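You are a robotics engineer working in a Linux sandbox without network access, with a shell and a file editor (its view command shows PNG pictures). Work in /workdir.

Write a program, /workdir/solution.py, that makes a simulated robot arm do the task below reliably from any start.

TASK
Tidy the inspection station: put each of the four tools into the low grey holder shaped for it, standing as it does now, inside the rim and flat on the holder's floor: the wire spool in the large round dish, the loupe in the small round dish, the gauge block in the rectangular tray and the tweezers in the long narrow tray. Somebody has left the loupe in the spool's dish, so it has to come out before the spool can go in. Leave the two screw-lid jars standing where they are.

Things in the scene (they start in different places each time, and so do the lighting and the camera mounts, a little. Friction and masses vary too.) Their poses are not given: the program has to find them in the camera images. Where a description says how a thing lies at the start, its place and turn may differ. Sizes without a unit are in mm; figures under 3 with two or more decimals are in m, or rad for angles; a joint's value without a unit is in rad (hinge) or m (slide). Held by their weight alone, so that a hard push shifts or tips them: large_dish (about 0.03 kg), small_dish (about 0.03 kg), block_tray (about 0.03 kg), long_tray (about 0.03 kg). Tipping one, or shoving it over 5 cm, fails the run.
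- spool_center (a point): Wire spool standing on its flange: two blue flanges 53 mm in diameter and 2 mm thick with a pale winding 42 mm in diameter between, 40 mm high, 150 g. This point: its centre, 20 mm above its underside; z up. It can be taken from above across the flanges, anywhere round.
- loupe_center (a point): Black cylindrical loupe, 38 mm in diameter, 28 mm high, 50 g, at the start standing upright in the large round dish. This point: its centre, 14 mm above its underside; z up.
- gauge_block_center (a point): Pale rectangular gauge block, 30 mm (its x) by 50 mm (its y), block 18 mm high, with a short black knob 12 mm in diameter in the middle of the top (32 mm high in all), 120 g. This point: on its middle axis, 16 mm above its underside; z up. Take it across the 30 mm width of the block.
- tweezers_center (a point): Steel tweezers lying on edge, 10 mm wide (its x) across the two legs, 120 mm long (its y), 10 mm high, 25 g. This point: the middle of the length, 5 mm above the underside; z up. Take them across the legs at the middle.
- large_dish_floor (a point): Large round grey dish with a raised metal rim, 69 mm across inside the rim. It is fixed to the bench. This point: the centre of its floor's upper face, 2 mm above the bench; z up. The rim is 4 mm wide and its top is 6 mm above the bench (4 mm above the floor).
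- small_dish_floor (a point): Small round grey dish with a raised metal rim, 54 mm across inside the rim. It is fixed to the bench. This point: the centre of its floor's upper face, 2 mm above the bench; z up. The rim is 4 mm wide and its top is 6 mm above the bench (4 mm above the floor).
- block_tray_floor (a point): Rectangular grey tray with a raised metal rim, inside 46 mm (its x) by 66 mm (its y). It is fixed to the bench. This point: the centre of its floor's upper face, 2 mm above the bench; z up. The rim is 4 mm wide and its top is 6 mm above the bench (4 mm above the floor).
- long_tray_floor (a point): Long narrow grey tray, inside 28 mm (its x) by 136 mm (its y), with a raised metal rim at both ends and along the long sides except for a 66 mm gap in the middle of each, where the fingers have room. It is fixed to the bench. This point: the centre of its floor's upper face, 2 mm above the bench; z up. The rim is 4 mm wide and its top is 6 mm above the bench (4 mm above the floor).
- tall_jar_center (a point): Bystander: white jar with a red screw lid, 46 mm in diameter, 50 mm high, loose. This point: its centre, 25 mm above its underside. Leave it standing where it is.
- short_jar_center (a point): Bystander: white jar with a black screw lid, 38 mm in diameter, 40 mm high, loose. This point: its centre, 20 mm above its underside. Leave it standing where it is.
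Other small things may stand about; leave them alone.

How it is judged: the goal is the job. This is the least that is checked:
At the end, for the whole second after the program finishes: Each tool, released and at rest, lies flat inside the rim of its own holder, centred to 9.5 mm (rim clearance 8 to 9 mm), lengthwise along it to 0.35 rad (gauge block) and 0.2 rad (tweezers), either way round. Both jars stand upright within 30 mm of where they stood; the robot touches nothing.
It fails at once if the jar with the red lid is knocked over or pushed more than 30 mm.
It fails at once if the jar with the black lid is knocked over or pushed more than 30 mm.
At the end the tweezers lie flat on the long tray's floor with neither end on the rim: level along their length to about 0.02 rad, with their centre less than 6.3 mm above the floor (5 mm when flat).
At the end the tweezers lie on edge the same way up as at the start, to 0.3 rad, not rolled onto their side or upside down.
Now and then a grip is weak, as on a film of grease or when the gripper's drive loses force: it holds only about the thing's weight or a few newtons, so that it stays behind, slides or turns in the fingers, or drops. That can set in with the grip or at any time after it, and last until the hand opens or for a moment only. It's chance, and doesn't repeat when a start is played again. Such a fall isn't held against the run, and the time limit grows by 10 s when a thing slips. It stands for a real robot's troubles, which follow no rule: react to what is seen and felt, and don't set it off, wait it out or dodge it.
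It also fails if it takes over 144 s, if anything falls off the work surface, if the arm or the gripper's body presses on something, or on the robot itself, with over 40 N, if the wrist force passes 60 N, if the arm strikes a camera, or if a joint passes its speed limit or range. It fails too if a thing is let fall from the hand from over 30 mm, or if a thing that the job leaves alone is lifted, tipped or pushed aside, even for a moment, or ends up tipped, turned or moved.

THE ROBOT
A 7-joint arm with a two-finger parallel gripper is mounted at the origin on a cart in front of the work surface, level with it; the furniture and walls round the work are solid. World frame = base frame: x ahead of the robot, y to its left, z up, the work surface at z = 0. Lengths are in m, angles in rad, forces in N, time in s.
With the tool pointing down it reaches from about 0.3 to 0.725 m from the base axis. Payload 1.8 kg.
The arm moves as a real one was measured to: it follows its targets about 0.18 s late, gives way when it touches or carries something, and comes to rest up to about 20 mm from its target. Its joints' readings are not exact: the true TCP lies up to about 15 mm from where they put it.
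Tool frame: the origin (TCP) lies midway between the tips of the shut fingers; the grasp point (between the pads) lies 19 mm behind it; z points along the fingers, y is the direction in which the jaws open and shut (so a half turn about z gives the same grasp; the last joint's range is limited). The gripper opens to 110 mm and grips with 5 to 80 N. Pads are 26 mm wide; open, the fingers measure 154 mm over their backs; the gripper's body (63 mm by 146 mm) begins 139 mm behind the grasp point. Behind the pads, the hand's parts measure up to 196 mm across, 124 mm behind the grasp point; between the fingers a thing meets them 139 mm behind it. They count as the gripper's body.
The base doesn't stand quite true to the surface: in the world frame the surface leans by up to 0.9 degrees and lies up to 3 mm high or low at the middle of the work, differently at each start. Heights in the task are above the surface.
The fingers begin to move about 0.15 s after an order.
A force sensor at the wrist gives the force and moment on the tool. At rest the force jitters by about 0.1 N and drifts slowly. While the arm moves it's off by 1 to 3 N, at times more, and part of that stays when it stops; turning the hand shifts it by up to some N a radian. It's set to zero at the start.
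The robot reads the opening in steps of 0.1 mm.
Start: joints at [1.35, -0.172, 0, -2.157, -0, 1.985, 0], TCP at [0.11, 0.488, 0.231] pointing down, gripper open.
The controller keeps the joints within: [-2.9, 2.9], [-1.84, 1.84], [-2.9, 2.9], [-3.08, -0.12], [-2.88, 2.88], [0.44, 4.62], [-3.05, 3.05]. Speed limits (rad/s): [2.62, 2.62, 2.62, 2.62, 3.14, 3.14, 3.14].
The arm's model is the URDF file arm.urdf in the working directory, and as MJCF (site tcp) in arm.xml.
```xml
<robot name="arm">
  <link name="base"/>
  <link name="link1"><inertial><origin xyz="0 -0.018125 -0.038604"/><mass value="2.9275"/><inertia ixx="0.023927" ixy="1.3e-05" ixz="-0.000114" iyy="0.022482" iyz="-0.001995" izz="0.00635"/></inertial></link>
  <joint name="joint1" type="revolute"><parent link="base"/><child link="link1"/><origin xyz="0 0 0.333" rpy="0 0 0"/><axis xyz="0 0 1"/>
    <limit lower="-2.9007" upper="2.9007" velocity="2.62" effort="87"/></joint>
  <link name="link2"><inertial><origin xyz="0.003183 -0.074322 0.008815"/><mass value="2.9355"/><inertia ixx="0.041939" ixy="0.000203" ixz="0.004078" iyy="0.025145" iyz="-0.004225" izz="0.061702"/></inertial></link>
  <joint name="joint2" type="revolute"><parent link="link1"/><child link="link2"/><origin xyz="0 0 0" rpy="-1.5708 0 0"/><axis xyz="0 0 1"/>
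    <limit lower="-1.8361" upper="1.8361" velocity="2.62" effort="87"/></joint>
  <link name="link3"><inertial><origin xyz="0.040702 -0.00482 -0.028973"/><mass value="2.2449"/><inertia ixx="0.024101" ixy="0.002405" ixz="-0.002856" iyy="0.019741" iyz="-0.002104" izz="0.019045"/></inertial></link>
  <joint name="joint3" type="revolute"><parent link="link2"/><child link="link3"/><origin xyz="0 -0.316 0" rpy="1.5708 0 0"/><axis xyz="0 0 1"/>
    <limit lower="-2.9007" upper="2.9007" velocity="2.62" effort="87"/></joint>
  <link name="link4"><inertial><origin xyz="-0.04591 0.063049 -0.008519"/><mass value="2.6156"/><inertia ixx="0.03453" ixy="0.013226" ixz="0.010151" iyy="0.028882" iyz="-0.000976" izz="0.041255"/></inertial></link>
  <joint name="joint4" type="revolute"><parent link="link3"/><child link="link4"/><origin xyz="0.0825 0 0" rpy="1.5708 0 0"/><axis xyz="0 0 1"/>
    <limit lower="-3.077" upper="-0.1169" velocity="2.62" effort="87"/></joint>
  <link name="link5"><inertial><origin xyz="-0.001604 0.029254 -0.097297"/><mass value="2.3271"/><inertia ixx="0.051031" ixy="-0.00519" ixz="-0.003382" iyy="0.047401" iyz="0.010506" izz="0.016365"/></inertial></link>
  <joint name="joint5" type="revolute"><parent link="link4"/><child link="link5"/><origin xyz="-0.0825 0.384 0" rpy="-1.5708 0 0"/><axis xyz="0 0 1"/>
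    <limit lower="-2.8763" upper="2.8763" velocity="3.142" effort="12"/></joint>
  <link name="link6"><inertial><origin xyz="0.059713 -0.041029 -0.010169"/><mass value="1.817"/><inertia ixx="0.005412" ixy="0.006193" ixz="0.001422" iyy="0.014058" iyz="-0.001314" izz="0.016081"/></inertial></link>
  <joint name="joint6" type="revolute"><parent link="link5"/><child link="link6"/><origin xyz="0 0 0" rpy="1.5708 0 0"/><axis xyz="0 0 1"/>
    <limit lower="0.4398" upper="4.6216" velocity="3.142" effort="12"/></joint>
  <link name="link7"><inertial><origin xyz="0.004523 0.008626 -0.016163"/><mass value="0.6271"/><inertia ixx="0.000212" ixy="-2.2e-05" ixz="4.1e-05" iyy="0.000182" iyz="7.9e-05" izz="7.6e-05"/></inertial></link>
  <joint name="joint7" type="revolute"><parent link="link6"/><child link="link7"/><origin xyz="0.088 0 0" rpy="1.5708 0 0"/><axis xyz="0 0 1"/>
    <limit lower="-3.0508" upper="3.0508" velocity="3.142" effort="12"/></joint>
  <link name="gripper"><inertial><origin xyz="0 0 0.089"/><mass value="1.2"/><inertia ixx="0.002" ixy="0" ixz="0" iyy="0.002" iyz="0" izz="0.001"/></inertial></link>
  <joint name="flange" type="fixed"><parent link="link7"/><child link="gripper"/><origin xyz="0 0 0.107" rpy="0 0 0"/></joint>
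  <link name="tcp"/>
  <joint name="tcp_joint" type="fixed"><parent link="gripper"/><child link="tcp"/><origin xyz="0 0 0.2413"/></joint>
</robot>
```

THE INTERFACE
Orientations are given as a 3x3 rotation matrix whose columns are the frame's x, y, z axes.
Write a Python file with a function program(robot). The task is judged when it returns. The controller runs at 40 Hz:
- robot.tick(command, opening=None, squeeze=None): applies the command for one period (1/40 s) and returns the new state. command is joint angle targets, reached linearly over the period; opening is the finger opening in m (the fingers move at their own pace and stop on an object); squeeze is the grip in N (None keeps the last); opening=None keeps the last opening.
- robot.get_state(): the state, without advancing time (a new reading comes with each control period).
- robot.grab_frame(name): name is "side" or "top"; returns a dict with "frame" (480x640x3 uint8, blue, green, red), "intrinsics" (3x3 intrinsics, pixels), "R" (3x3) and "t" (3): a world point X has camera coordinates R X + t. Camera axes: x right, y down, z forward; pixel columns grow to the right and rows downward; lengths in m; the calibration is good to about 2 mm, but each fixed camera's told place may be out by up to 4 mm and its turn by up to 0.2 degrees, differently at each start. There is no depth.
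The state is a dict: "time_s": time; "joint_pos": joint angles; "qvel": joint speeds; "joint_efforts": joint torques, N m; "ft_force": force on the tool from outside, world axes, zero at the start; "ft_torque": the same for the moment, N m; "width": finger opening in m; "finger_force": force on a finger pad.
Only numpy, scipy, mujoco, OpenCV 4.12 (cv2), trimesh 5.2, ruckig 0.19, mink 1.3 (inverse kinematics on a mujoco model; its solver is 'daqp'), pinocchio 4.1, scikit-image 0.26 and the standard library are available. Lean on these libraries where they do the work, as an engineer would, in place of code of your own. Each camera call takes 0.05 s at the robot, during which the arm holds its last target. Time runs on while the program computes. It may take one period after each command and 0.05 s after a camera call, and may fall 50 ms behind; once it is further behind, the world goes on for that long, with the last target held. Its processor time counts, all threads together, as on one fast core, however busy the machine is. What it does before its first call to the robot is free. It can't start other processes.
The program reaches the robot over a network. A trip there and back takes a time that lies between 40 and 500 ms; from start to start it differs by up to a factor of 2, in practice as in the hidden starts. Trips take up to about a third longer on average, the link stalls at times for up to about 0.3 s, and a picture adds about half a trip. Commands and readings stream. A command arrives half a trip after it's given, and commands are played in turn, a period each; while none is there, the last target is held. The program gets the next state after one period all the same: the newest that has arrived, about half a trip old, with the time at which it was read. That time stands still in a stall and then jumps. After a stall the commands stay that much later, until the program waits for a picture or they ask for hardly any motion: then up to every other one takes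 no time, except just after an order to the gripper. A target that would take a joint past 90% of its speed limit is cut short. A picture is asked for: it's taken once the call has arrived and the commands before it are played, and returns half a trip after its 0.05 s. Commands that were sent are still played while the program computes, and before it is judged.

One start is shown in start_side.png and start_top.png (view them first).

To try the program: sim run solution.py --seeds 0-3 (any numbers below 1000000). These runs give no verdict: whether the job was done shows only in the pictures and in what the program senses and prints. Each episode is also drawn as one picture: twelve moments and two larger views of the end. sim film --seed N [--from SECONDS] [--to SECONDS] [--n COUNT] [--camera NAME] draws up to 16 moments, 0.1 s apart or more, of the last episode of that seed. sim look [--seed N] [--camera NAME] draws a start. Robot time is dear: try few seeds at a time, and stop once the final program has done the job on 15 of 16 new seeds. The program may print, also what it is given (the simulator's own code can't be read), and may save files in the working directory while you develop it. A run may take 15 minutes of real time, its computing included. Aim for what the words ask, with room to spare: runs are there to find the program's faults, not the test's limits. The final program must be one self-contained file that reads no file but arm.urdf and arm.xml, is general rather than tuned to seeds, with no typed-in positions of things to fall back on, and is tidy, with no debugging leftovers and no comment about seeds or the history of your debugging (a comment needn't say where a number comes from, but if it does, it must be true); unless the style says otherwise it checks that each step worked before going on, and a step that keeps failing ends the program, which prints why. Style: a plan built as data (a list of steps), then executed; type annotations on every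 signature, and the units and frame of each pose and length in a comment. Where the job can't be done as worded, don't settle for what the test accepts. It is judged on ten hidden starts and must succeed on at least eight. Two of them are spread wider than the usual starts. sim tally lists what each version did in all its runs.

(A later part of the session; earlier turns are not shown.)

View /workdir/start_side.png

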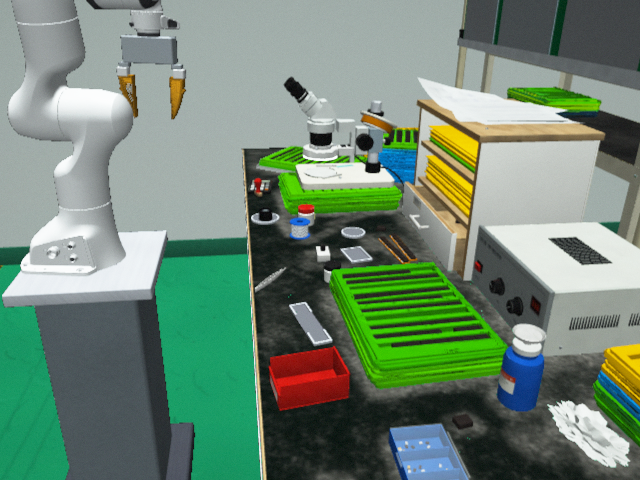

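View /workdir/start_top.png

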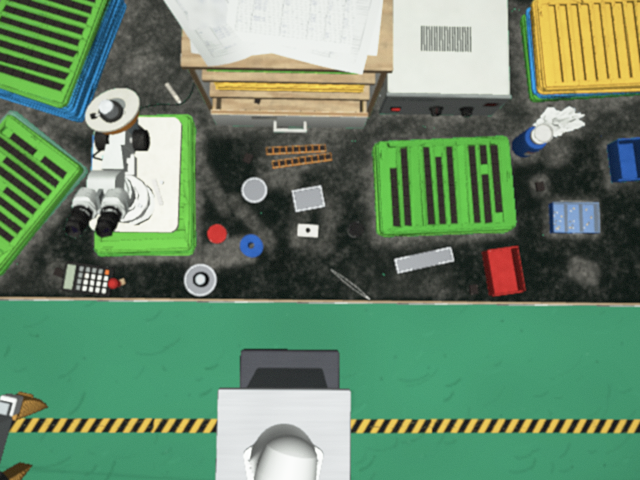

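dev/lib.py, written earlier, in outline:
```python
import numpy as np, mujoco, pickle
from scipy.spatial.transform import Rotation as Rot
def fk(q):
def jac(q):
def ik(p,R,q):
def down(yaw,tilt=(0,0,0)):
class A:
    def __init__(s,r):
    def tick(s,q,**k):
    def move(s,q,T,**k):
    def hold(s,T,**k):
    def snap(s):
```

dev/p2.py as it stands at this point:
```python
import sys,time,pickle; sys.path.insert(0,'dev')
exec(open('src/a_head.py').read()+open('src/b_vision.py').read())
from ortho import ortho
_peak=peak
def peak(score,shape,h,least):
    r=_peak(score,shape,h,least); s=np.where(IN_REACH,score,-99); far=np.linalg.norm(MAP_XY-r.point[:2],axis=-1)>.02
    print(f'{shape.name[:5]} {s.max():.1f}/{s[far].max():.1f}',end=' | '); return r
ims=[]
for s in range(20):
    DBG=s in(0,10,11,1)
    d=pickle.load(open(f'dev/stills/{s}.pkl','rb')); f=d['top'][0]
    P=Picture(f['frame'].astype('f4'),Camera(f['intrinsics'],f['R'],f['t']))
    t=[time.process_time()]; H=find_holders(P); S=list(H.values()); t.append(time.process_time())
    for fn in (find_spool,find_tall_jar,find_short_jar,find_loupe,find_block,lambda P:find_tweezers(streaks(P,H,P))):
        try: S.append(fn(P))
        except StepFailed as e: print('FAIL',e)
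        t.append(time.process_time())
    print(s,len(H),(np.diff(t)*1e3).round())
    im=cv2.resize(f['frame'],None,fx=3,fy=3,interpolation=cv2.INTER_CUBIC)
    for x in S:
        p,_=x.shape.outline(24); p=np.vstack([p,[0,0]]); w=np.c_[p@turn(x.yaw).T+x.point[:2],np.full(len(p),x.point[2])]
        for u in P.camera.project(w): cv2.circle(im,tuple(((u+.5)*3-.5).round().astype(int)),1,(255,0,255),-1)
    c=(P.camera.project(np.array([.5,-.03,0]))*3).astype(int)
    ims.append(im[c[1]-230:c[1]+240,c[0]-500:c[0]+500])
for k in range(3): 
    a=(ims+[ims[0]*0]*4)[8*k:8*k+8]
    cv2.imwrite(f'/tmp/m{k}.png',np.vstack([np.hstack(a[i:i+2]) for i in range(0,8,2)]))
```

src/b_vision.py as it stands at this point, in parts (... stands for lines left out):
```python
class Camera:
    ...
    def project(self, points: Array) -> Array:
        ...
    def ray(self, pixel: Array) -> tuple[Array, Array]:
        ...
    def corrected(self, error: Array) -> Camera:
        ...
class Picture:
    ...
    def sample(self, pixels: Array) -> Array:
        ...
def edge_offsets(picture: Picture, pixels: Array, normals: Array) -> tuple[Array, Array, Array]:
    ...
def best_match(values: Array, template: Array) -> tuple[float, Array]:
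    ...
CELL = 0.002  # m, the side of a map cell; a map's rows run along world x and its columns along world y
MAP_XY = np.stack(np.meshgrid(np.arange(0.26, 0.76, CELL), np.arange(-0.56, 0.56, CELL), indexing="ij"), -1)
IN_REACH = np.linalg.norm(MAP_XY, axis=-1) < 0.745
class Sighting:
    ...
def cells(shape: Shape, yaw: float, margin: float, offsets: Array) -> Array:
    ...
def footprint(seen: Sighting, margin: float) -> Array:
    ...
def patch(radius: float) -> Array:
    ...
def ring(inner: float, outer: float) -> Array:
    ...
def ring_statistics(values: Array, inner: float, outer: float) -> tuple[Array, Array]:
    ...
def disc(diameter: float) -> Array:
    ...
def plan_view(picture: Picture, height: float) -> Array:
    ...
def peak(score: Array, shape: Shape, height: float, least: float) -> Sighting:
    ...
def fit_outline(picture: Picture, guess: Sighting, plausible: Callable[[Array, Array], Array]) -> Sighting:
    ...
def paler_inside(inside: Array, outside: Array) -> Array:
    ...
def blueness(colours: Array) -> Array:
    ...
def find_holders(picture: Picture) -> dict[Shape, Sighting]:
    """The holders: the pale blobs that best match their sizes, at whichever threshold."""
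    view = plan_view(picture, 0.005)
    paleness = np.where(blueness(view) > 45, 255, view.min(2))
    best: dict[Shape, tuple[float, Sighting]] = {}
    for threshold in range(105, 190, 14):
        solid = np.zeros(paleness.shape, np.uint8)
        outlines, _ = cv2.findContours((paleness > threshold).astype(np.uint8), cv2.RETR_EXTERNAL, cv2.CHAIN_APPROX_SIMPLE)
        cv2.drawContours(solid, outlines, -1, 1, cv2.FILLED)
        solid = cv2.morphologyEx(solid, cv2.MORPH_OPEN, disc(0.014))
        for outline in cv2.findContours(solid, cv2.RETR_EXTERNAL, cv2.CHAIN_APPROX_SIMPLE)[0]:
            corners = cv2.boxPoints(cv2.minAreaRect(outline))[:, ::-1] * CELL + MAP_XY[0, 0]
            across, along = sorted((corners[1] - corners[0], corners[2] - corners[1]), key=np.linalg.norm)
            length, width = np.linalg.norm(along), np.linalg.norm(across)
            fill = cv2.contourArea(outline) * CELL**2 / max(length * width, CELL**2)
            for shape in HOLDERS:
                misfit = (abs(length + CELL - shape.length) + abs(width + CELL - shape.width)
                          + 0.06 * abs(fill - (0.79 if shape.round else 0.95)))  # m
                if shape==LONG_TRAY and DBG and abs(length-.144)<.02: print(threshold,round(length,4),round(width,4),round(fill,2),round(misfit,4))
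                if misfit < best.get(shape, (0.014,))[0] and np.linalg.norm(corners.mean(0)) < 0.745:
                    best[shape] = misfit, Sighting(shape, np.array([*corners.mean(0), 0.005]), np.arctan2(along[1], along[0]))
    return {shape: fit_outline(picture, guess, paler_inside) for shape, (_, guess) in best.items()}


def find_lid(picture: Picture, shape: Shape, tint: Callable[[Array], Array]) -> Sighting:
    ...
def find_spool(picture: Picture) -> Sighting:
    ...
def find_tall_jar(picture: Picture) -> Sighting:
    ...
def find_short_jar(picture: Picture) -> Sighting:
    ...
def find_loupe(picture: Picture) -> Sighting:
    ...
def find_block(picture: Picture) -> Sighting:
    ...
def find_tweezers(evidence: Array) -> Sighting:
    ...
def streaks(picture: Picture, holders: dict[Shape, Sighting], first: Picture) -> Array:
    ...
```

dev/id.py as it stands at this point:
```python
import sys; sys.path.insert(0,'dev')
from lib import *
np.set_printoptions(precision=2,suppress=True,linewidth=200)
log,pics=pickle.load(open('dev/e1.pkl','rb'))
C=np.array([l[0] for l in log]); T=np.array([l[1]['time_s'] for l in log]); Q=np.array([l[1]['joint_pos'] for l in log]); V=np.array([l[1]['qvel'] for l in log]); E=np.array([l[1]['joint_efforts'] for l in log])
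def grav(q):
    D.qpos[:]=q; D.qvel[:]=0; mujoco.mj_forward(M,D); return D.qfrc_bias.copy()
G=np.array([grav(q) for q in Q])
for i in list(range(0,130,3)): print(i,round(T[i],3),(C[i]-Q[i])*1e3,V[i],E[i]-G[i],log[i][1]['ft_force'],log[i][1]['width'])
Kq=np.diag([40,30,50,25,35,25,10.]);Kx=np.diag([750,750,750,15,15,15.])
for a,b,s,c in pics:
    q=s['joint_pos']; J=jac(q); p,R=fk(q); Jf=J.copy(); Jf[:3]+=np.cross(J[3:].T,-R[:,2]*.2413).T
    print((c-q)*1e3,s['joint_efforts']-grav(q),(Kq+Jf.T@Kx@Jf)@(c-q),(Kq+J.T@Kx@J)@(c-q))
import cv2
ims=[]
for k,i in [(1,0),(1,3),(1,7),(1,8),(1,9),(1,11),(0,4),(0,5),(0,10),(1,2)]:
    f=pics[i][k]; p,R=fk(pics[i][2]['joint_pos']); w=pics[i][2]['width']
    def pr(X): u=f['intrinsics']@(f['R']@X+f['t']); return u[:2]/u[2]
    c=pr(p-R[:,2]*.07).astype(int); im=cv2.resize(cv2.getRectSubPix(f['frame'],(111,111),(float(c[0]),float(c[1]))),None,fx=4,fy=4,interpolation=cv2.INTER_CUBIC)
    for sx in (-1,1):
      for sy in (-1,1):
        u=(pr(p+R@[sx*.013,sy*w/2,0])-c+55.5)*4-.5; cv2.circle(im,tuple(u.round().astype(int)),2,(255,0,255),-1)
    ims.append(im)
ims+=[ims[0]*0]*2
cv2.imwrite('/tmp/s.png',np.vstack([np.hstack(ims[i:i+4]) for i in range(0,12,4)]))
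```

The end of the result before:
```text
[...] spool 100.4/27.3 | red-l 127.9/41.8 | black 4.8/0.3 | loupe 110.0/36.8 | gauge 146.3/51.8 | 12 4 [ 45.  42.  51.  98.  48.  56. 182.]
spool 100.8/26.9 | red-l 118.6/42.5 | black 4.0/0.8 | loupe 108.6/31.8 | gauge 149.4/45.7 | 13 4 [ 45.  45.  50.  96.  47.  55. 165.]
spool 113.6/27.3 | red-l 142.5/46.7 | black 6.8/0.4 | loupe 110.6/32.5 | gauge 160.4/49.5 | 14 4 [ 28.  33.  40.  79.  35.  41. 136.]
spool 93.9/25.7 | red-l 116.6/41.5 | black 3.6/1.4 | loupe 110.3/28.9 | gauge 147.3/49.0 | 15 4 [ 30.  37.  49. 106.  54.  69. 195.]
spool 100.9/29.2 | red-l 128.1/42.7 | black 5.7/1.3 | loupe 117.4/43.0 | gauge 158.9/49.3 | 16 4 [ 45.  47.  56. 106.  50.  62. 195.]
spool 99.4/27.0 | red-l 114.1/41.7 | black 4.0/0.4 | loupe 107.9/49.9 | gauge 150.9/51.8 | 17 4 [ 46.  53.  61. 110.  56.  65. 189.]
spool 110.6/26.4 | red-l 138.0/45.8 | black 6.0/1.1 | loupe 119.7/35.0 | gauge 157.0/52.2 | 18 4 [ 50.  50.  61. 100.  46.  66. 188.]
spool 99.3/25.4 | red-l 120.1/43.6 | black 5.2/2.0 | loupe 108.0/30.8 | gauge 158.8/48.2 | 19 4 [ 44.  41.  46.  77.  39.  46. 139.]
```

```bash
cd /workdir; python - <<'E'
s=open('src/b_vision.py').read()
import re
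s=re.sub(r"                if shape==LONG_TRAY and DBG.*\n","",s)
s=s.replace("abs(length + CELL - shape.length) + abs(width + CELL - shape.width)","abs(length - shape.length) + abs(width - shape.width)").replace("else 0.95)","else 0.9)").replace("(0.014,))","(0.018,))").replace("range(105, 190, 14)","range(91, 190, 14)")
open('src/b_vision.py','w').write(s)
E
cat > src/c_fingers.py <<'E'

# ---------------------------------------------------------------- finding the fingers

PAD_WIDTH = 0.026  # m
FINGER_DEPTHS = np.array([0.0, 0.020, 0.040, 0.060, 0.100])  # m, back from the tip
FINGER_THICKNESS = np.array([0.001, 0.011, 0.019, 0.025, 0.030])  # m, at those depths
FINGER_MARK = np.array([0.0, 0.0, -0.030])  # m, tool frame: the point whose pixel a view of the fingers gives


def is_orange(colours: Array) -> Array:
    """Which colours are those of the fingers, in light or shade."""
    blue, green, red = np.moveaxis(colours, -1, 0)
    return (red - blue > 0.45 * red) & (red > 60) & (green > 0.52 * red) & (green < 0.83 * red)


def finger_outline(camera: Camera, tcp: Array, axes: Array, opening: float) -> tuple[Array, Array]:
    """Pixels on the outline of the fingers' front parts and outward normals; tcp (m) and axes in the world."""
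    pixels, normals = [], []
    for side in (-1, 1):
        corners = np.array([[x, side * (opening / 2 + y), -depth]
                            for depth, thickness in zip(FINGER_DEPTHS, FINGER_THICKNESS)
                            for x in (-PAD_WIDTH / 2, PAD_WIDTH / 2) for y in (0, thickness)])  # m, tool frame
        seen = camera.project(tcp + corners @ axes.T)
        hull = cv2.convexHull(seen.astype(np.float32), returnPoints=False).ravel()
        for start, end in zip(hull, np.roll(hull, -1)):
            edge = seen[end] - seen[start]
            length = np.linalg.norm(edge)
            shares = np.arange(0.5, length, 1.0) / length
            shares = shares[corners[start, 2] + shares * (corners[end, 2] - corners[start, 2]) > -0.075]
            pixels.append(seen[start] + shares[:, None] * edge)
            normals.append(np.tile([edge[1], -edge[0]] / length, (len(shares), 1)))
    return np.vstack(pixels), np.vstack(normals)


def finger_shift(picture: Picture, pixels: Array, normals: Array, search: int) -> tuple[Array, Array] | None:
    """How far (pixels) the fingers appear from an expected outline, and its covariance; None if unseen."""
    shifts = np.mgrid[-search:search + 1, -search:search + 1].reshape(2, -1).T.astype(float)
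    within = is_orange(picture.sample(shifts[:, None] + (pixels - 1.2 * normals)))
    without = is_orange(picture.sample(shifts[:, None] + (pixels + 1.2 * normals)))
    fit = np.r_[shifts[np.argmax((within & ~without).sum(1))], 0.0]  # column, row, growth of the outline
    for _ in range(3):
        offsets, inside, outside = edge_offsets(picture, pixels + fit[:2] + fit[2] * normals, normals)
        good = is_orange(inside) & ~is_orange(outside)
        if good.sum() < 30:
            return None
        matrix = np.vstack([np.c_[normals, np.ones(len(normals))][good], np.diag([0.1, 0.1, 2.0])])
        wanted = np.r_[offsets[good], 0, 0, -2.0 * fit[2]]
        fit += least_squares(lambda x: matrix @ x - wanted, np.zeros(3), lambda x: matrix, loss="soft_l1",
                             f_scale=0.3, max_nfev=8).x
    return fit[:2], np.linalg.inv(matrix.T @ matrix)[:2, :2] + 0.25**2 * np.eye(2)

E
cat > dev/f1.py <<'E'
import sys,time,pickle; sys.path.insert(0,'dev')
from lib import fk
exec(open('src/a_head.py').read()+open('src/b_vision.py').read()+open('src/c_fingers.py').read())
np.set_printoptions(precision=2,suppress=True,linewidth=200)
log,pics=pickle.load(open('dev/e1.pkl','rb'))
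obs=[]
for i,p in enumerate(pics):
  for k in (0,1):
    f=p[k]; P=Picture(f['frame'].astype('f4'),Camera(f['intrinsics'],f['R'],f['t'])); t,R=fk(p[2]['joint_pos'])
    if k==0 and i not in (4,5,10): continue
    obs.append((i,k,P,t,R,p[2]['width']))
def cost():
    r=[]
    for i,k,P,t,R,w in obs:
        px,n=finger_outline(P.camera,t,R,w+DW); o=finger_shift(P,px,n,6)
        off,a,b=edge_offsets(P,px+o[0],n); g=is_orange(a)&~is_orange(b); r.append(np.minimum(abs(off[g]),1))
    return np.concatenate(r).mean()
from scipy.optimize import minimize
def c(x):
    global PAD_WIDTH,DW
    FINGER_THICKNESS[:]=x[:5]/1e3; PAD_WIDTH=x[5]/1e3; DW=x[6]/1e3; return cost()
x=np.r_[FINGER_THICKNESS*1e3,26,0]; best=c(x); print(best)
for st in (1,1,.5,.25):
  for j in range(7):
    for d in (st,-st):
      while True:
        y=x.copy(); y[j]+=d
        if y[0]<0.2: break
        v=c(y)
        if v<best: x,best=y,v
        else: break
print(x,c(x))
ims=[]
for i,k,P,t,R,w in obs:
    px,n=finger_outline(P.camera,t,R,w+DW); t0=time.time(); o=finger_shift(P,px,n,9); print(i,k,o[0],np.sqrt(np.diag(o[1])),time.time()-t0)
    cc=px.mean(0).astype(int); im=cv2.resize(cv2.getRectSubPix(P.image,(91,71),(float(cc[0]),float(cc[1]))),None,fx=5,fy=5,interpolation=cv2.INTER_CUBIC).clip(0,255).astype('u1')
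    off,a,b=edge_offsets(P,px+o[0],n); g=is_orange(a)&~is_orange(b)
    for u,gg in zip(px+o[0],g): cv2.circle(im,tuple(((u-cc+[45.5,35.5])*5-.5).round().astype(int)),1,(255,0,255) if gg else (255,255,0),-1)
    ims.append(im)
ims+=[ims[0]*0]
cv2.imwrite('/tmp/s.png',np.vstack([np.hstack(ims[i:i+4]) for i in range(0,16,4)]))
E
python dev/f1.py; python dev/p2.py | awk '{print $(NF-8),$(NF-7),$(NF-6)}' | head -0;  python dev/p2.py | grep -o '| [0-9]* [0-9] \[' | tr '\n' ' '
```

View /tmp/s.png

```text
0.4695390025436259
[ 2.75 13.5  19.   30.   31.75 26.75 -1.  ] 0.34823990844271174
0 1 [-2.26  1.01] [0.28 0.43] 0.0070226192474365234
1 1 [-2.76  0.44] [0.28 0.4 ] 0.007932662963867188
2 1 [-2.21  0.46] [0.27 0.35] 0.008487701416015625
3 1 [-2.31  0.35] [0.27 0.46] 0.007529020309448242
4 0 [ 0.48 -0.79] [0.29 0.37] 0.007060050964355469
4 1 [-25.78 -33.29] [4.37 5.76] 0.00967717170715332
5 0 [ 0.13 -0.59] [0.29 0.38] 0.0064544677734375
5 1 [-2.13  1.27] [0.31 0.35] 0.009193181991577148
6 1 [-2.51  1.  ] [0.28 0.39] 0.00697779655456543
7 1 [-0.67  0.28] [0.27 0.36] 0.008115291595458984
8 1 [-0.95 -1.35] [0.26 0.4 ] 0.008739233016967773
9 1 [-2.02  0.49] [0.26 0.42] 0.007992029190063477
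10 0 [-1.66  1.7 ] [0.38 0.27] 0.006195068359375
10 1 [-2.73 -0.05] [0.27 0.46] 0.007216215133666992
11 1 [-2.19  0.68] [0.28 0.39] 0.008046865463256836
| 0 4 [ | 1 4 [ | 2 4 [ | 3 4 [ | 4 4 [ | 5 4 [ | 6 4 [ | 7 4 [ | 8 4 [ | 9 4 [ | 10 4 [ | 11 4 [ | 12 4 [ | 13 4 [ | 14 4 [ | 15 4 [ | 16 4 [ | 17 4 [ | 18 4 [ | 19 4 [
```

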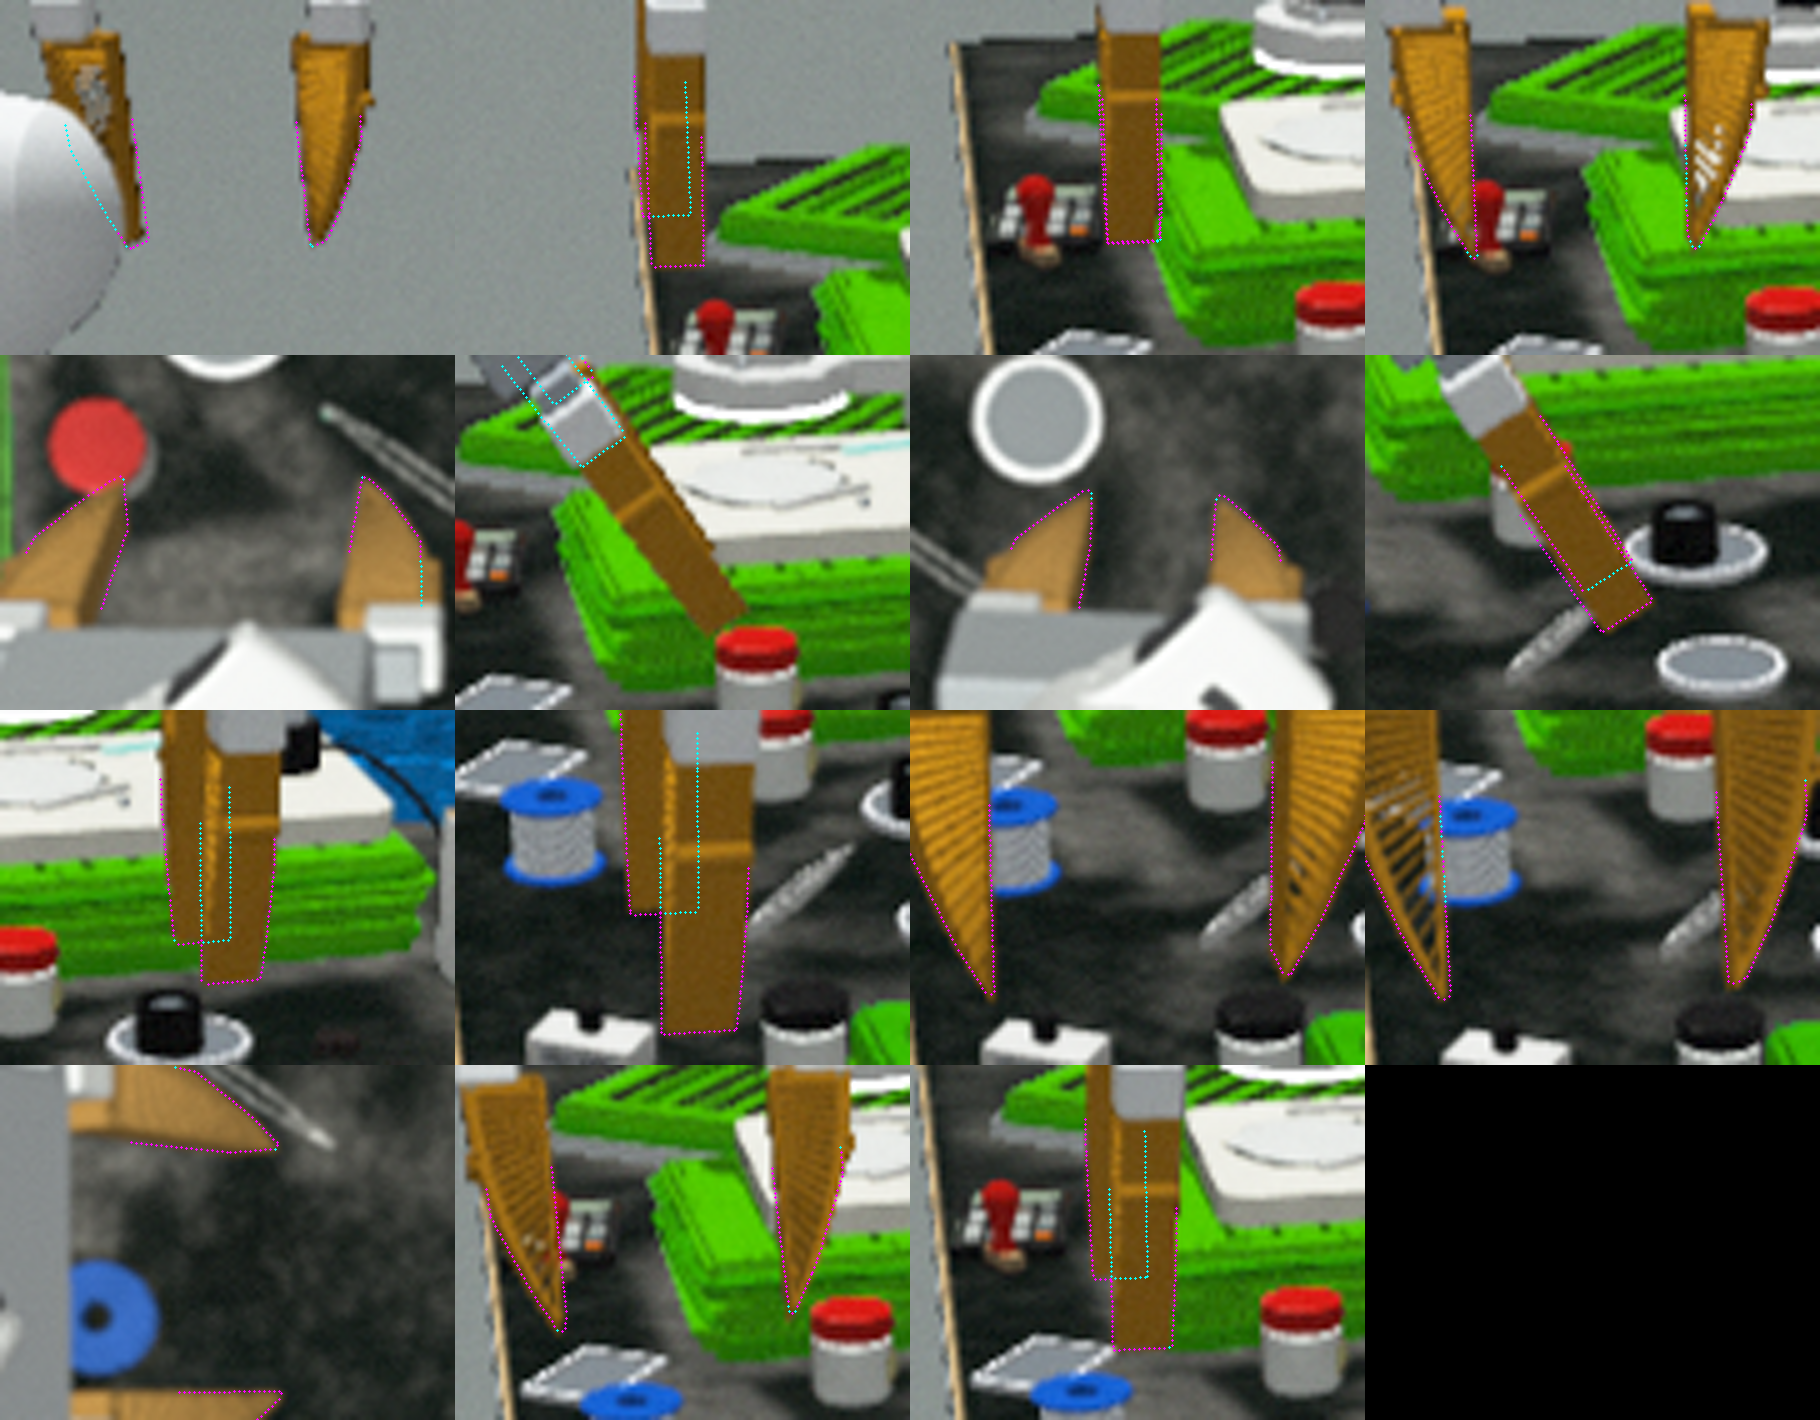

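```bash
cd /workdir; python - <<'E'
s=open('src/c_fingers.py').read()
s=s.replace("[0.001, 0.011, 0.019, 0.025, 0.030]","[0.002, 0.0125, 0.021, 0.027, 0.031]")
s=s.replace("""    fit = np.r_[shifts[np.argmax((within & ~without).sum(1))], 0.0]  # column, row, growth of the outline
""","""    bearings = np.round(np.arctan2(normals[:, 1], normals[:, 0]) / (np.pi / 2)).astype(int) % 4
    weights = 1 / np.sqrt(np.bincount(bearings)[bearings])  # so that the short tips count beside the long sides
    rough = np.r_[shifts[np.argmax((within & ~without) @ weights)], 0.0]
    fit = rough.copy()  # column, row, growth of the outline
""")
s=s.replace("np.diag([0.1, 0.1, 2.0])","np.diag([0.3, 0.3, 2.0])").replace("np.r_[offsets[good], 0, 0, -2.0 * fit[2]]","np.r_[offsets[good], matrix[-3:] @ (rough - fit)]")
open('src/c_fingers.py','w').write(s)
E
cat > src/d_arm.py <<'E'

# ---------------------------------------------------------------- the arm

PERIOD = 1 / 40  # s
# The arm's impedance as identified from its logged efforts: springs and dampers in the joints and at the flange.
JOINT_STIFFNESS = np.diag([40.0, 30, 50, 25, 35, 25, 10])  # N m/rad
JOINT_DAMPING = np.diag([4.0, 6, 5, 5, 3, 2, 1])  # N m s/rad
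FLANGE_STIFFNESS = np.diag([400.0, 400, 400, 15, 15, 15])  # N/m, N m/rad
FLANGE_DAMPING = np.diag([37.0, 37, 37, 2, 2, 2])  # N s/m, N m s/rad
JOINT_FRICTION = np.array([0.8, 0.95, 0.55, 0.72, 0.85, 0.64, 0.32])  # N m
UNCARRIED_WEIGHT = 2.1  # N, of the hand, that the arm's own controller does not hold up


@dataclass(frozen=True)
class Pose:
    """A pose of the hand, pointing down unless it leans."""

    point: Array  # m, world: the TCP
    yaw: float  # of the tool's x axis; the jaws open at right angles to it
    lean: float = 0.0  # rad, of the fingers away from the base

    def axes(self) -> Array:
        """The tool's axes in the world."""
        tangent = np.array([self.point[1], -self.point[0], 0]) / np.hypot(*self.point[:2])
        upright = Rotation.from_euler("xz", [np.pi, self.yaw])
        return (Rotation.from_rotvec(self.lean * tangent) * upright).as_matrix()

    def raised(self, rise: float) -> Pose:
        """This pose moved up by rise (m)."""
        return replace(self, point=self.point + [0, 0, rise])


class Kinematics:
    """The arm's model. Joint angles here are true ones, not readings."""

    def __init__(self) -> None:
        self.model = mujoco.MjModel.from_xml_path("arm.xml")
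        self.data = mujoco.MjData(self.model)
        self.configuration = mink.Configuration(self.model)
        self.reach = mink.FrameTask("tcp", "site", position_cost=1.0, orientation_cost=0.5)
        self.elbow = mink.PostureTask(self.model, cost=0.3 * np.eye(7)[2])

    def forward(self, joints: Array) -> tuple[Array, Array]:
        """The TCP (m) and the tool's axes, in the world."""
        self.data.qpos[:] = joints
        mujoco.mj_kinematics(self.model, self.data)
        return self.data.site_xpos[0].copy(), self.data.site_xmat[0].reshape(3, 3).copy()

    def inverse(self, pose: Pose, near: Array) -> Array:
        """Joint angles for a pose close to that of the joints near, with the third joint left as it is."""
        self.configuration.update(near)
        self.reach.set_target(mink.SE3.from_rotation_and_translation(mink.SO3.from_matrix(pose.axes()), pose.point))
        self.elbow.set_target(near)
        for _ in range(3):
            step = mink.solve_ik(self.configuration, [self.reach, self.elbow], 1.0, "daqp", damping=1e-6)
            self.configuration.integrate_inplace(step, 1.0)
        return self.configuration.q

    def lead(self, joints: Array, speeds: Array, accelerations: Array, torques: Array, weight: float) -> Array:
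        """How far (rad) the targets must lead to give this motion, extra torques (N m) and lift (N)."""
        self.data.qpos[:], self.data.qvel[:] = joints, 0
        mujoco.mj_forward(self.model, self.data)
        jacobian, inertial = np.zeros((6, 7)), np.zeros(7)
        mujoco.mj_jacBody(self.model, self.data, jacobian[:3], jacobian[3:], self.model.body("gripper").id)
        mujoco.mj_mulM(self.model, self.data, inertial, accelerations)
        damping = JOINT_DAMPING + jacobian.T @ FLANGE_DAMPING @ jacobian
        stiffness = JOINT_STIFFNESS + jacobian.T @ FLANGE_STIFFNESS @ jacobian
        return np.linalg.solve(stiffness, inertial + damping @ speeds + torques + jacobian[2] * weight)

E
cat src/a_head.py src/b_vision.py src/c_fingers.py src/d_arm.py - > dev/e2.py <<'E'
import pickle
KIN=Kinematics()
def program(r):
    st=r.get_state(); log=[]; pics=[]; touches=[]
    S=dict(q=st['joint_pos'].copy(),v=np.zeros(7),st=st); p,R=KIN.forward(S['q']); S['x']=np.r_[p,np.arctan2(R[1,0],R[0,0]),0]
    def tick(q,**k):
        v=(q-S['q'])/PERIOD; a=(v-S['v'])/PERIOD; S['q'],S['v']=q,v
        c=q+KIN.lead(q,v,a,JOINT_FRICTION*np.tanh(v/.003),UNCARRIED_WEIGHT); S['st']=r.tick(c,**k); log.append((c,S['st'],q))
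    def move(x,v=.45,stop=None,**k):
        inp=ruckig.InputParameter(5); inp.current_position=S['x'].tolist(); inp.target_position=list(map(float,x)); inp.max_velocity=[v,v,v,1.6,.8]; inp.max_acceleration=[1,1,1,4,2]; inp.max_jerk=[5,5,5,20,10]; inp.synchronization=ruckig.Synchronization.Phase
        tr=ruckig.Trajectory(5); ruckig.Ruckig(5).calculate(inp,tr)
        for t in np.arange(PERIOD,tr.duration+PERIOD,PERIOD):
            S['x']=np.array(tr.at_time(min(t,tr.duration))[0]); tick(KIN.inverse(Pose(S['x'][:3],*S['x'][3:]),S['q']),**k); k={}
            if stop and stop(t): return
    def hold(n):
        for i in range(n): tick(S['q'])
    def snap(top):
        hold(10); b=r.grab_frame('side'); s1=r.get_state(); a=r.grab_frame('top') if top else None; s=S['st']=r.get_state(); pics.append((a,b,s,S['q']))
        p,R=KIN.forward(s['joint_pos']); print(round(s['time_s'],1),((p-S['x'][:3])*1e3).round(1),((s['joint_pos']-S['q'])*1e3).round(1),s['ft_force'].round(1),abs(s1['joint_pos']-s['joint_pos']).max().round(4))
        return a
    f=snap(True); P=Picture(f['frame'].astype('f4'),Camera(f['intrinsics'],f['R'],f['t']))
    v=plan_view(P,0); free=(v.max(2)<135)&(np.ptp(v,axis=2)<30); H=find_holders(P)
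    for s in (find_short_jar(P),find_tweezers(streaks(P,H,P))): free&=~footprint(s,.01)
    free=cv2.morphologyEx(free.astype('u1'),cv2.MORPH_CLOSE,disc(.006))
    dist=ndimage.distance_transform_edt(free)*CELL
    def spot(x,y): c=np.where(dist>.036,np.linalg.norm(MAP_XY-[x,y],axis=-1),9); return MAP_XY[np.unravel_index(c.argmin(),c.shape)]
    def touch(x,y,yaw):
        xy=spot(x,y); move([*xy,.085,yaw,0],opening=0.02); snap(False); move([*xy,.025,yaw,0],v=.12); n=len(log)
        def stop(t):
            F=[l[1]['ft_force'][2] for l in log[n:]]
            return len(F)>20 and F[-1]-np.median(F[12:20])>2.5
        move([*xy,-.03,yaw,0],v=.02,stop=stop); snap(False); touches.append(len(pics)-1); move([*xy,.085,yaw,0],v=.2)
    move([.28,.34,.13,.6,0]); snap(True)
    move([.52,.2,.11,.37,.6],opening=.08); snap(True)
    move([.55,.0,.11,0,.85]); snap(True)
    touch(.40,.1,0)
    touch(.62,0,1.57)
    move([.66,-.05,.11,0,.6],opening=.08); snap(True)
    move([.5,-.3,.11,-.5,.7]); snap(True)
    touch(.40,-.3,-.8)
    move([.28,-.36,.13,-.9,0],opening=.08); snap(True)
    move([.45,0,.1,.8,0]); snap(False)
    move([.38,.28,.1,1.57,0]); snap(False)
    move([.45,0,.1,.8,0]); snap(False)
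    pickle.dump((log,pics,touches),open('dev/e2_%d.pkl'%int((1+f['t'][0])*1e6),'wb'))
E
sim run dev/e2.py --seeds 1-3; ls dev
```

```text
seed 1: stopped at 12.64 s: the program stopped with an error, or used up its computing time (12.64 s, 0.22 s of it while the program computed)
  peaks (forces smoothed over 0.04 s; joint_speed as a share of its limit): {'wrist_N': 7.93, 'joint_speed': 0.53}
  printed:
    Traceback (most recent call last):
      File "/workdir/dev/e2.py", line 529, in program
        touch(.62,0,1.57)
        ~~~~~^^^^^^^^^^^^
      File "/workdir/dev/e2.py", line 520, in touch
        xy=spot(x,y); move([*xy,.085,yaw,0],opening=0.02); snap(False); move([*xy,.025,yaw,0],v=.12); n=len(log)
                      ~~~~^^^^^^^^^^^^^^^^^^^^^^^^^^^^^^^
      File "/workdir/dev/e2.py", line 503, in move
        tr=ruckig.Trajectory(5); ruckig.Ruckig(5).calculate(inp,tr)
                                 ~~~~~~~~~~~~~~~~~~~~~~~~~~^^^^^^^^
    ruckig.RuckigError: 
    [ruckig] error in step 1, dof: 1 input: 
    inp.synchronization = Synchronization.Phase
    inp.current_position = [0.4000000000000002, 0.1000000000000005, 0.08500000000000002, 2.468847613897548e-64, -2.052683297350806e-48]
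    inp.current_velocity = [0, 0, 0, 0, 0]
    inp.current_acceleration = [0, 0, 0, 0, 0]
    inp.target_position = [0.6120000000000003, 0.02000000000000046, 0.08500000000000001, 1.57, 0]
    inp.target_velocity = [0, 0, 0, 0, 0]
    inp.target_acceleration = [0, 0, 0, 0, 0]
    inp.max_velocity = [0.45, 0.45, 0.45, 1.6, 0.8]
    inp.max_acceleration = [1, 1, 1, 4, 2]
    inp.max_jerk = [5, 5, 5, 20, 10]
    inp.max_position = [inf, inf, inf, inf, inf]
    inp.min_position = [-inf, -inf, -inf, -inf, -inf]
    
    0.8 [0. 0. 0.] [ 0. -0. -0.  0. -0. -0.  0.] [-0.   0.1 -0.1] 0.0001
    2.8 [ 1.5  0.3 -1.6] [ 1.7  9.3 -4.5  5.8  0.   0.   1. ] [-1.  -0.  -0.1] 0.0001
    5.0 [ 1.1 -0.4 -2.7] [ 2.7  9.7 -4.5  7.3 -0.5 -4.  -0.5] [-1.7 -0.3 -0.7] 0.0001
    6.9 [ 0.2 -1.  -4. ] [ 2.6  8.5 -4.5  5.9 -0.2 -6.3 -2.1] [-2.   0.4 -0.9] 0.0001
    9.1 [ 1.8 -0.3 -1.8] [ 2.1  9.4 -4.5  4.  -0.2  4.9 -1.4] [-1.5  0.  -0.1] 0.0
    11.7 [ 1.4 -0.7  3.8] [  2.1  -7.7  -4.5   5.5  -0.2 -14.   -1.4] [-2.2 -0.1  2.7] 0.0
seed 2: ran (38.68 s, 0.21 s of it while the program computed)
  peaks (forces smoothed over 0.04 s; joint_speed as a share of its limit): {'wrist_N': 8.61, 'joint_speed': 0.61}
  printed:
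    0.8 [ 0. -0.  0.] [-0.  -0.  -0.  -0.  -0.  -0.  -0.1] [ 0.  -0.1 -0. ] 0.0001
    2.9 [ 1.2  0.7 -1.4] [ 2.4  9.1 -4.   6.   0.  -0.   2.6] [-0.3 -0.2  0.1] 0.0
    5.1 [ 1.1 -0.8 -2.9] [ 1.3  9.7 -4.   7.1 -1.2 -4.  -0.6] [-0.4 -0.2 -0.1] 0.0
    7.0 [ 0.2 -0.8 -3.9] [ 2.3  8.1 -4.   5.8 -0.6 -6.5 -1.1] [-0.6 -0.2 -0.1] 0.0
    9.3 [ 1.8 -0.4 -1.8] [ 1.6  9.3 -4.   4.2 -0.7  4.6 -1.2] [-0.3 -0.2  0.1] 0.0
    12.1 [ 1.4 -0.7  6.1] [  1.6 -14.7  -4.    5.3  -0.7 -20.5  -1.1] [-1.9 -0.7  5. ] 0.0
    15.1 [ 1.4 -0.8 -0.8] [ 3.4  3.  -4.1  1.6 -0.8  3.8 -1.6] [-0.1  0.2 -0. ] 0.0
    17.9 [ 0.8 -0.9  7.3] [  3.4 -10.9  -4.    4.9  -0.7 -16.2  -1.7] [-0.6 -0.   3.9] 0.0
    21.2 [-0.3 -0.8 -2.4] [ 2.8  4.7 -4.   3.9 -0.7 -5.3  1.5] [-0.7 -0.3 -0.1] 0.0
    23.3 [-0.4  0.4 -3.5] [ 4.1  6.6 -4.3  3.8 -1.5 -5.4  0.9] [-0.8 -0.2 -0. ] 0.0001
    25.4 [ 1.  -0.8 -1.2] [ 4.7  4.5 -4.3  1.7 -1.3  4.2  1.3] [-0.7 -0.  -0. ] 0.0
    28.6 [ 0.7 -0.7  7.9] [  4.8 -16.1  -4.3   4.2  -1.4 -20.5   1.3] [-1.5  0.6  5.1] 0.0
    31.3 [ 0.9 -1.2 -0.7] [ 4.   3.8 -3.8  1.6 -1.4  4.2  1.7] [-0.8 -0.2 -0. ] 0.0001
    33.6 [ 1.4 -0.4 -0.8] [-0.6  6.8  0.4  5.3 -1.3  0.1 -1.7] [-0.3 -0.4 -0.1] 0.0
    35.5 [ 3.2 -0.7 -1.3] [-5.1  7.   0.5  3.7 -1.4  5.  -9.6] [ 0.2 -0.1  0.1] 0.0
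    37.3 [ 1.8  0.5 -1.5] [ 4.7  8.5 -3.3  4.8 -1.4  3.   5.7] [-0.1 -0.   0. ] 0.0
seed 3: ran (37.96 s, 0.22 s of it while the program computed)
  peaks (forces smoothed over 0.04 s; joint_speed as a share of its limit): {'wrist_N': 7.2, 'joint_speed': 0.6}
  printed:
    0.7 [ 0. -0.  0.] [-0.1  0.  -0.   0.  -0.  -0.  -0. ] [-0.  -0.1  0. ] 0.0001
    2.8 [ 1.5  0.3 -1.5] [ 1.8  9.  -4.6  5.6  0.   0.1  0.9] [-0.1 -0.3 -0.4] 0.0001
    4.9 [ 1.1 -0.5 -2.7] [ 2.   9.4 -4.7  7.2 -3.4 -4.5  1. ] [-0.2 -0.3 -0. ] 0.0
    6.8 [ 0.2 -0.8 -4. ] [ 2.5  8.3 -4.7  5.7 -1.5 -6.3 -1. ] [-0.1 -0.5  0.2] 0.0001
    9.0 [ 1.8 -0.4 -1.7] [ 2.2  9.  -4.7  3.9 -0.8  4.7 -1.1] [ 0.1 -0.4 -0.3] 0.0
    12.0 [ 1.4 -0.7  4.3] [  2.2  -9.3  -4.7   5.7  -0.8 -16.2  -1.1] [-1.3 -0.7  3.7] 0.0
    14.9 [ 1.4 -0.9 -0.8] [ 3.9  3.  -4.6  1.6 -0.9  3.8 -1.6] [-0.3 -0.1 -0.3] 0.0
    17.8 [ 0.8 -1.   6.4] [  3.9  -9.3  -4.6   4.8  -0.9 -14.6  -1.6] [-0.9  0.3  3.6] 0.0
    21.0 [-0.4 -0.9 -2.4] [ 3.2  4.6 -4.7  3.8 -1.  -5.3  1.6] [-0.  -0.3 -0.1] 0.0
    23.0 [-0.2  0.7 -3.6] [ 5.3  7.  -4.8  4.  -1.  -5.1  0.3] [-0.1 -0.6 -0. ] 0.0
    25.1 [ 1.2 -0.5 -1.2] [ 5.1  4.5 -4.8  1.7  1.1  4.1  0.1] [-0.1 -0.6 -0.2] 0.0
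    28.1 [ 0.9 -0.6  4.7] [  5.1  -8.6  -4.7   4.4   1.  -13.2   0.1] [-0.6 -0.4  2.7] 0.0
    30.7 [ 1.3 -0.9 -0.7] [ 4.2  3.7 -4.1  1.5  1.1  4.2  0.6] [-0.1 -0.7 -0.2] 0.0
    32.9 [ 1.5 -0.  -1.1] [-0.8  7.8  0.3  5.6  1.1  0.5 -2.4] [ 0.2 -0.3 -0. ] 0.0
    34.8 [ 2.8  0.1 -1.5] [-4.1  7.8  0.3  4.1  1.1  5.4 -5.5] [-0.   0.  -0.1] 0.0
    36.6 [ 2.   0.3 -1.5] [ 2.5  8.8 -2.5  5.2  1.1  3.3  1.3] [-0.   0.1 -0. ] 0.0
seed 1 drawn, picture: /workdir/pics/film_25_1.png
seed 2 drawn, picture: /workdir/pics/film_25_2.png
seed 3 drawn, picture: /workdir/pics/film_25_3.png
3 run
e1.pkl
e1.py
e2.py
e2_960501.pkl
e2_967882.pkl
f1.py
grab.py
id.py
id2.py
lib.py
ortho.py
p1.py
p2.py
stills
stills.log
```

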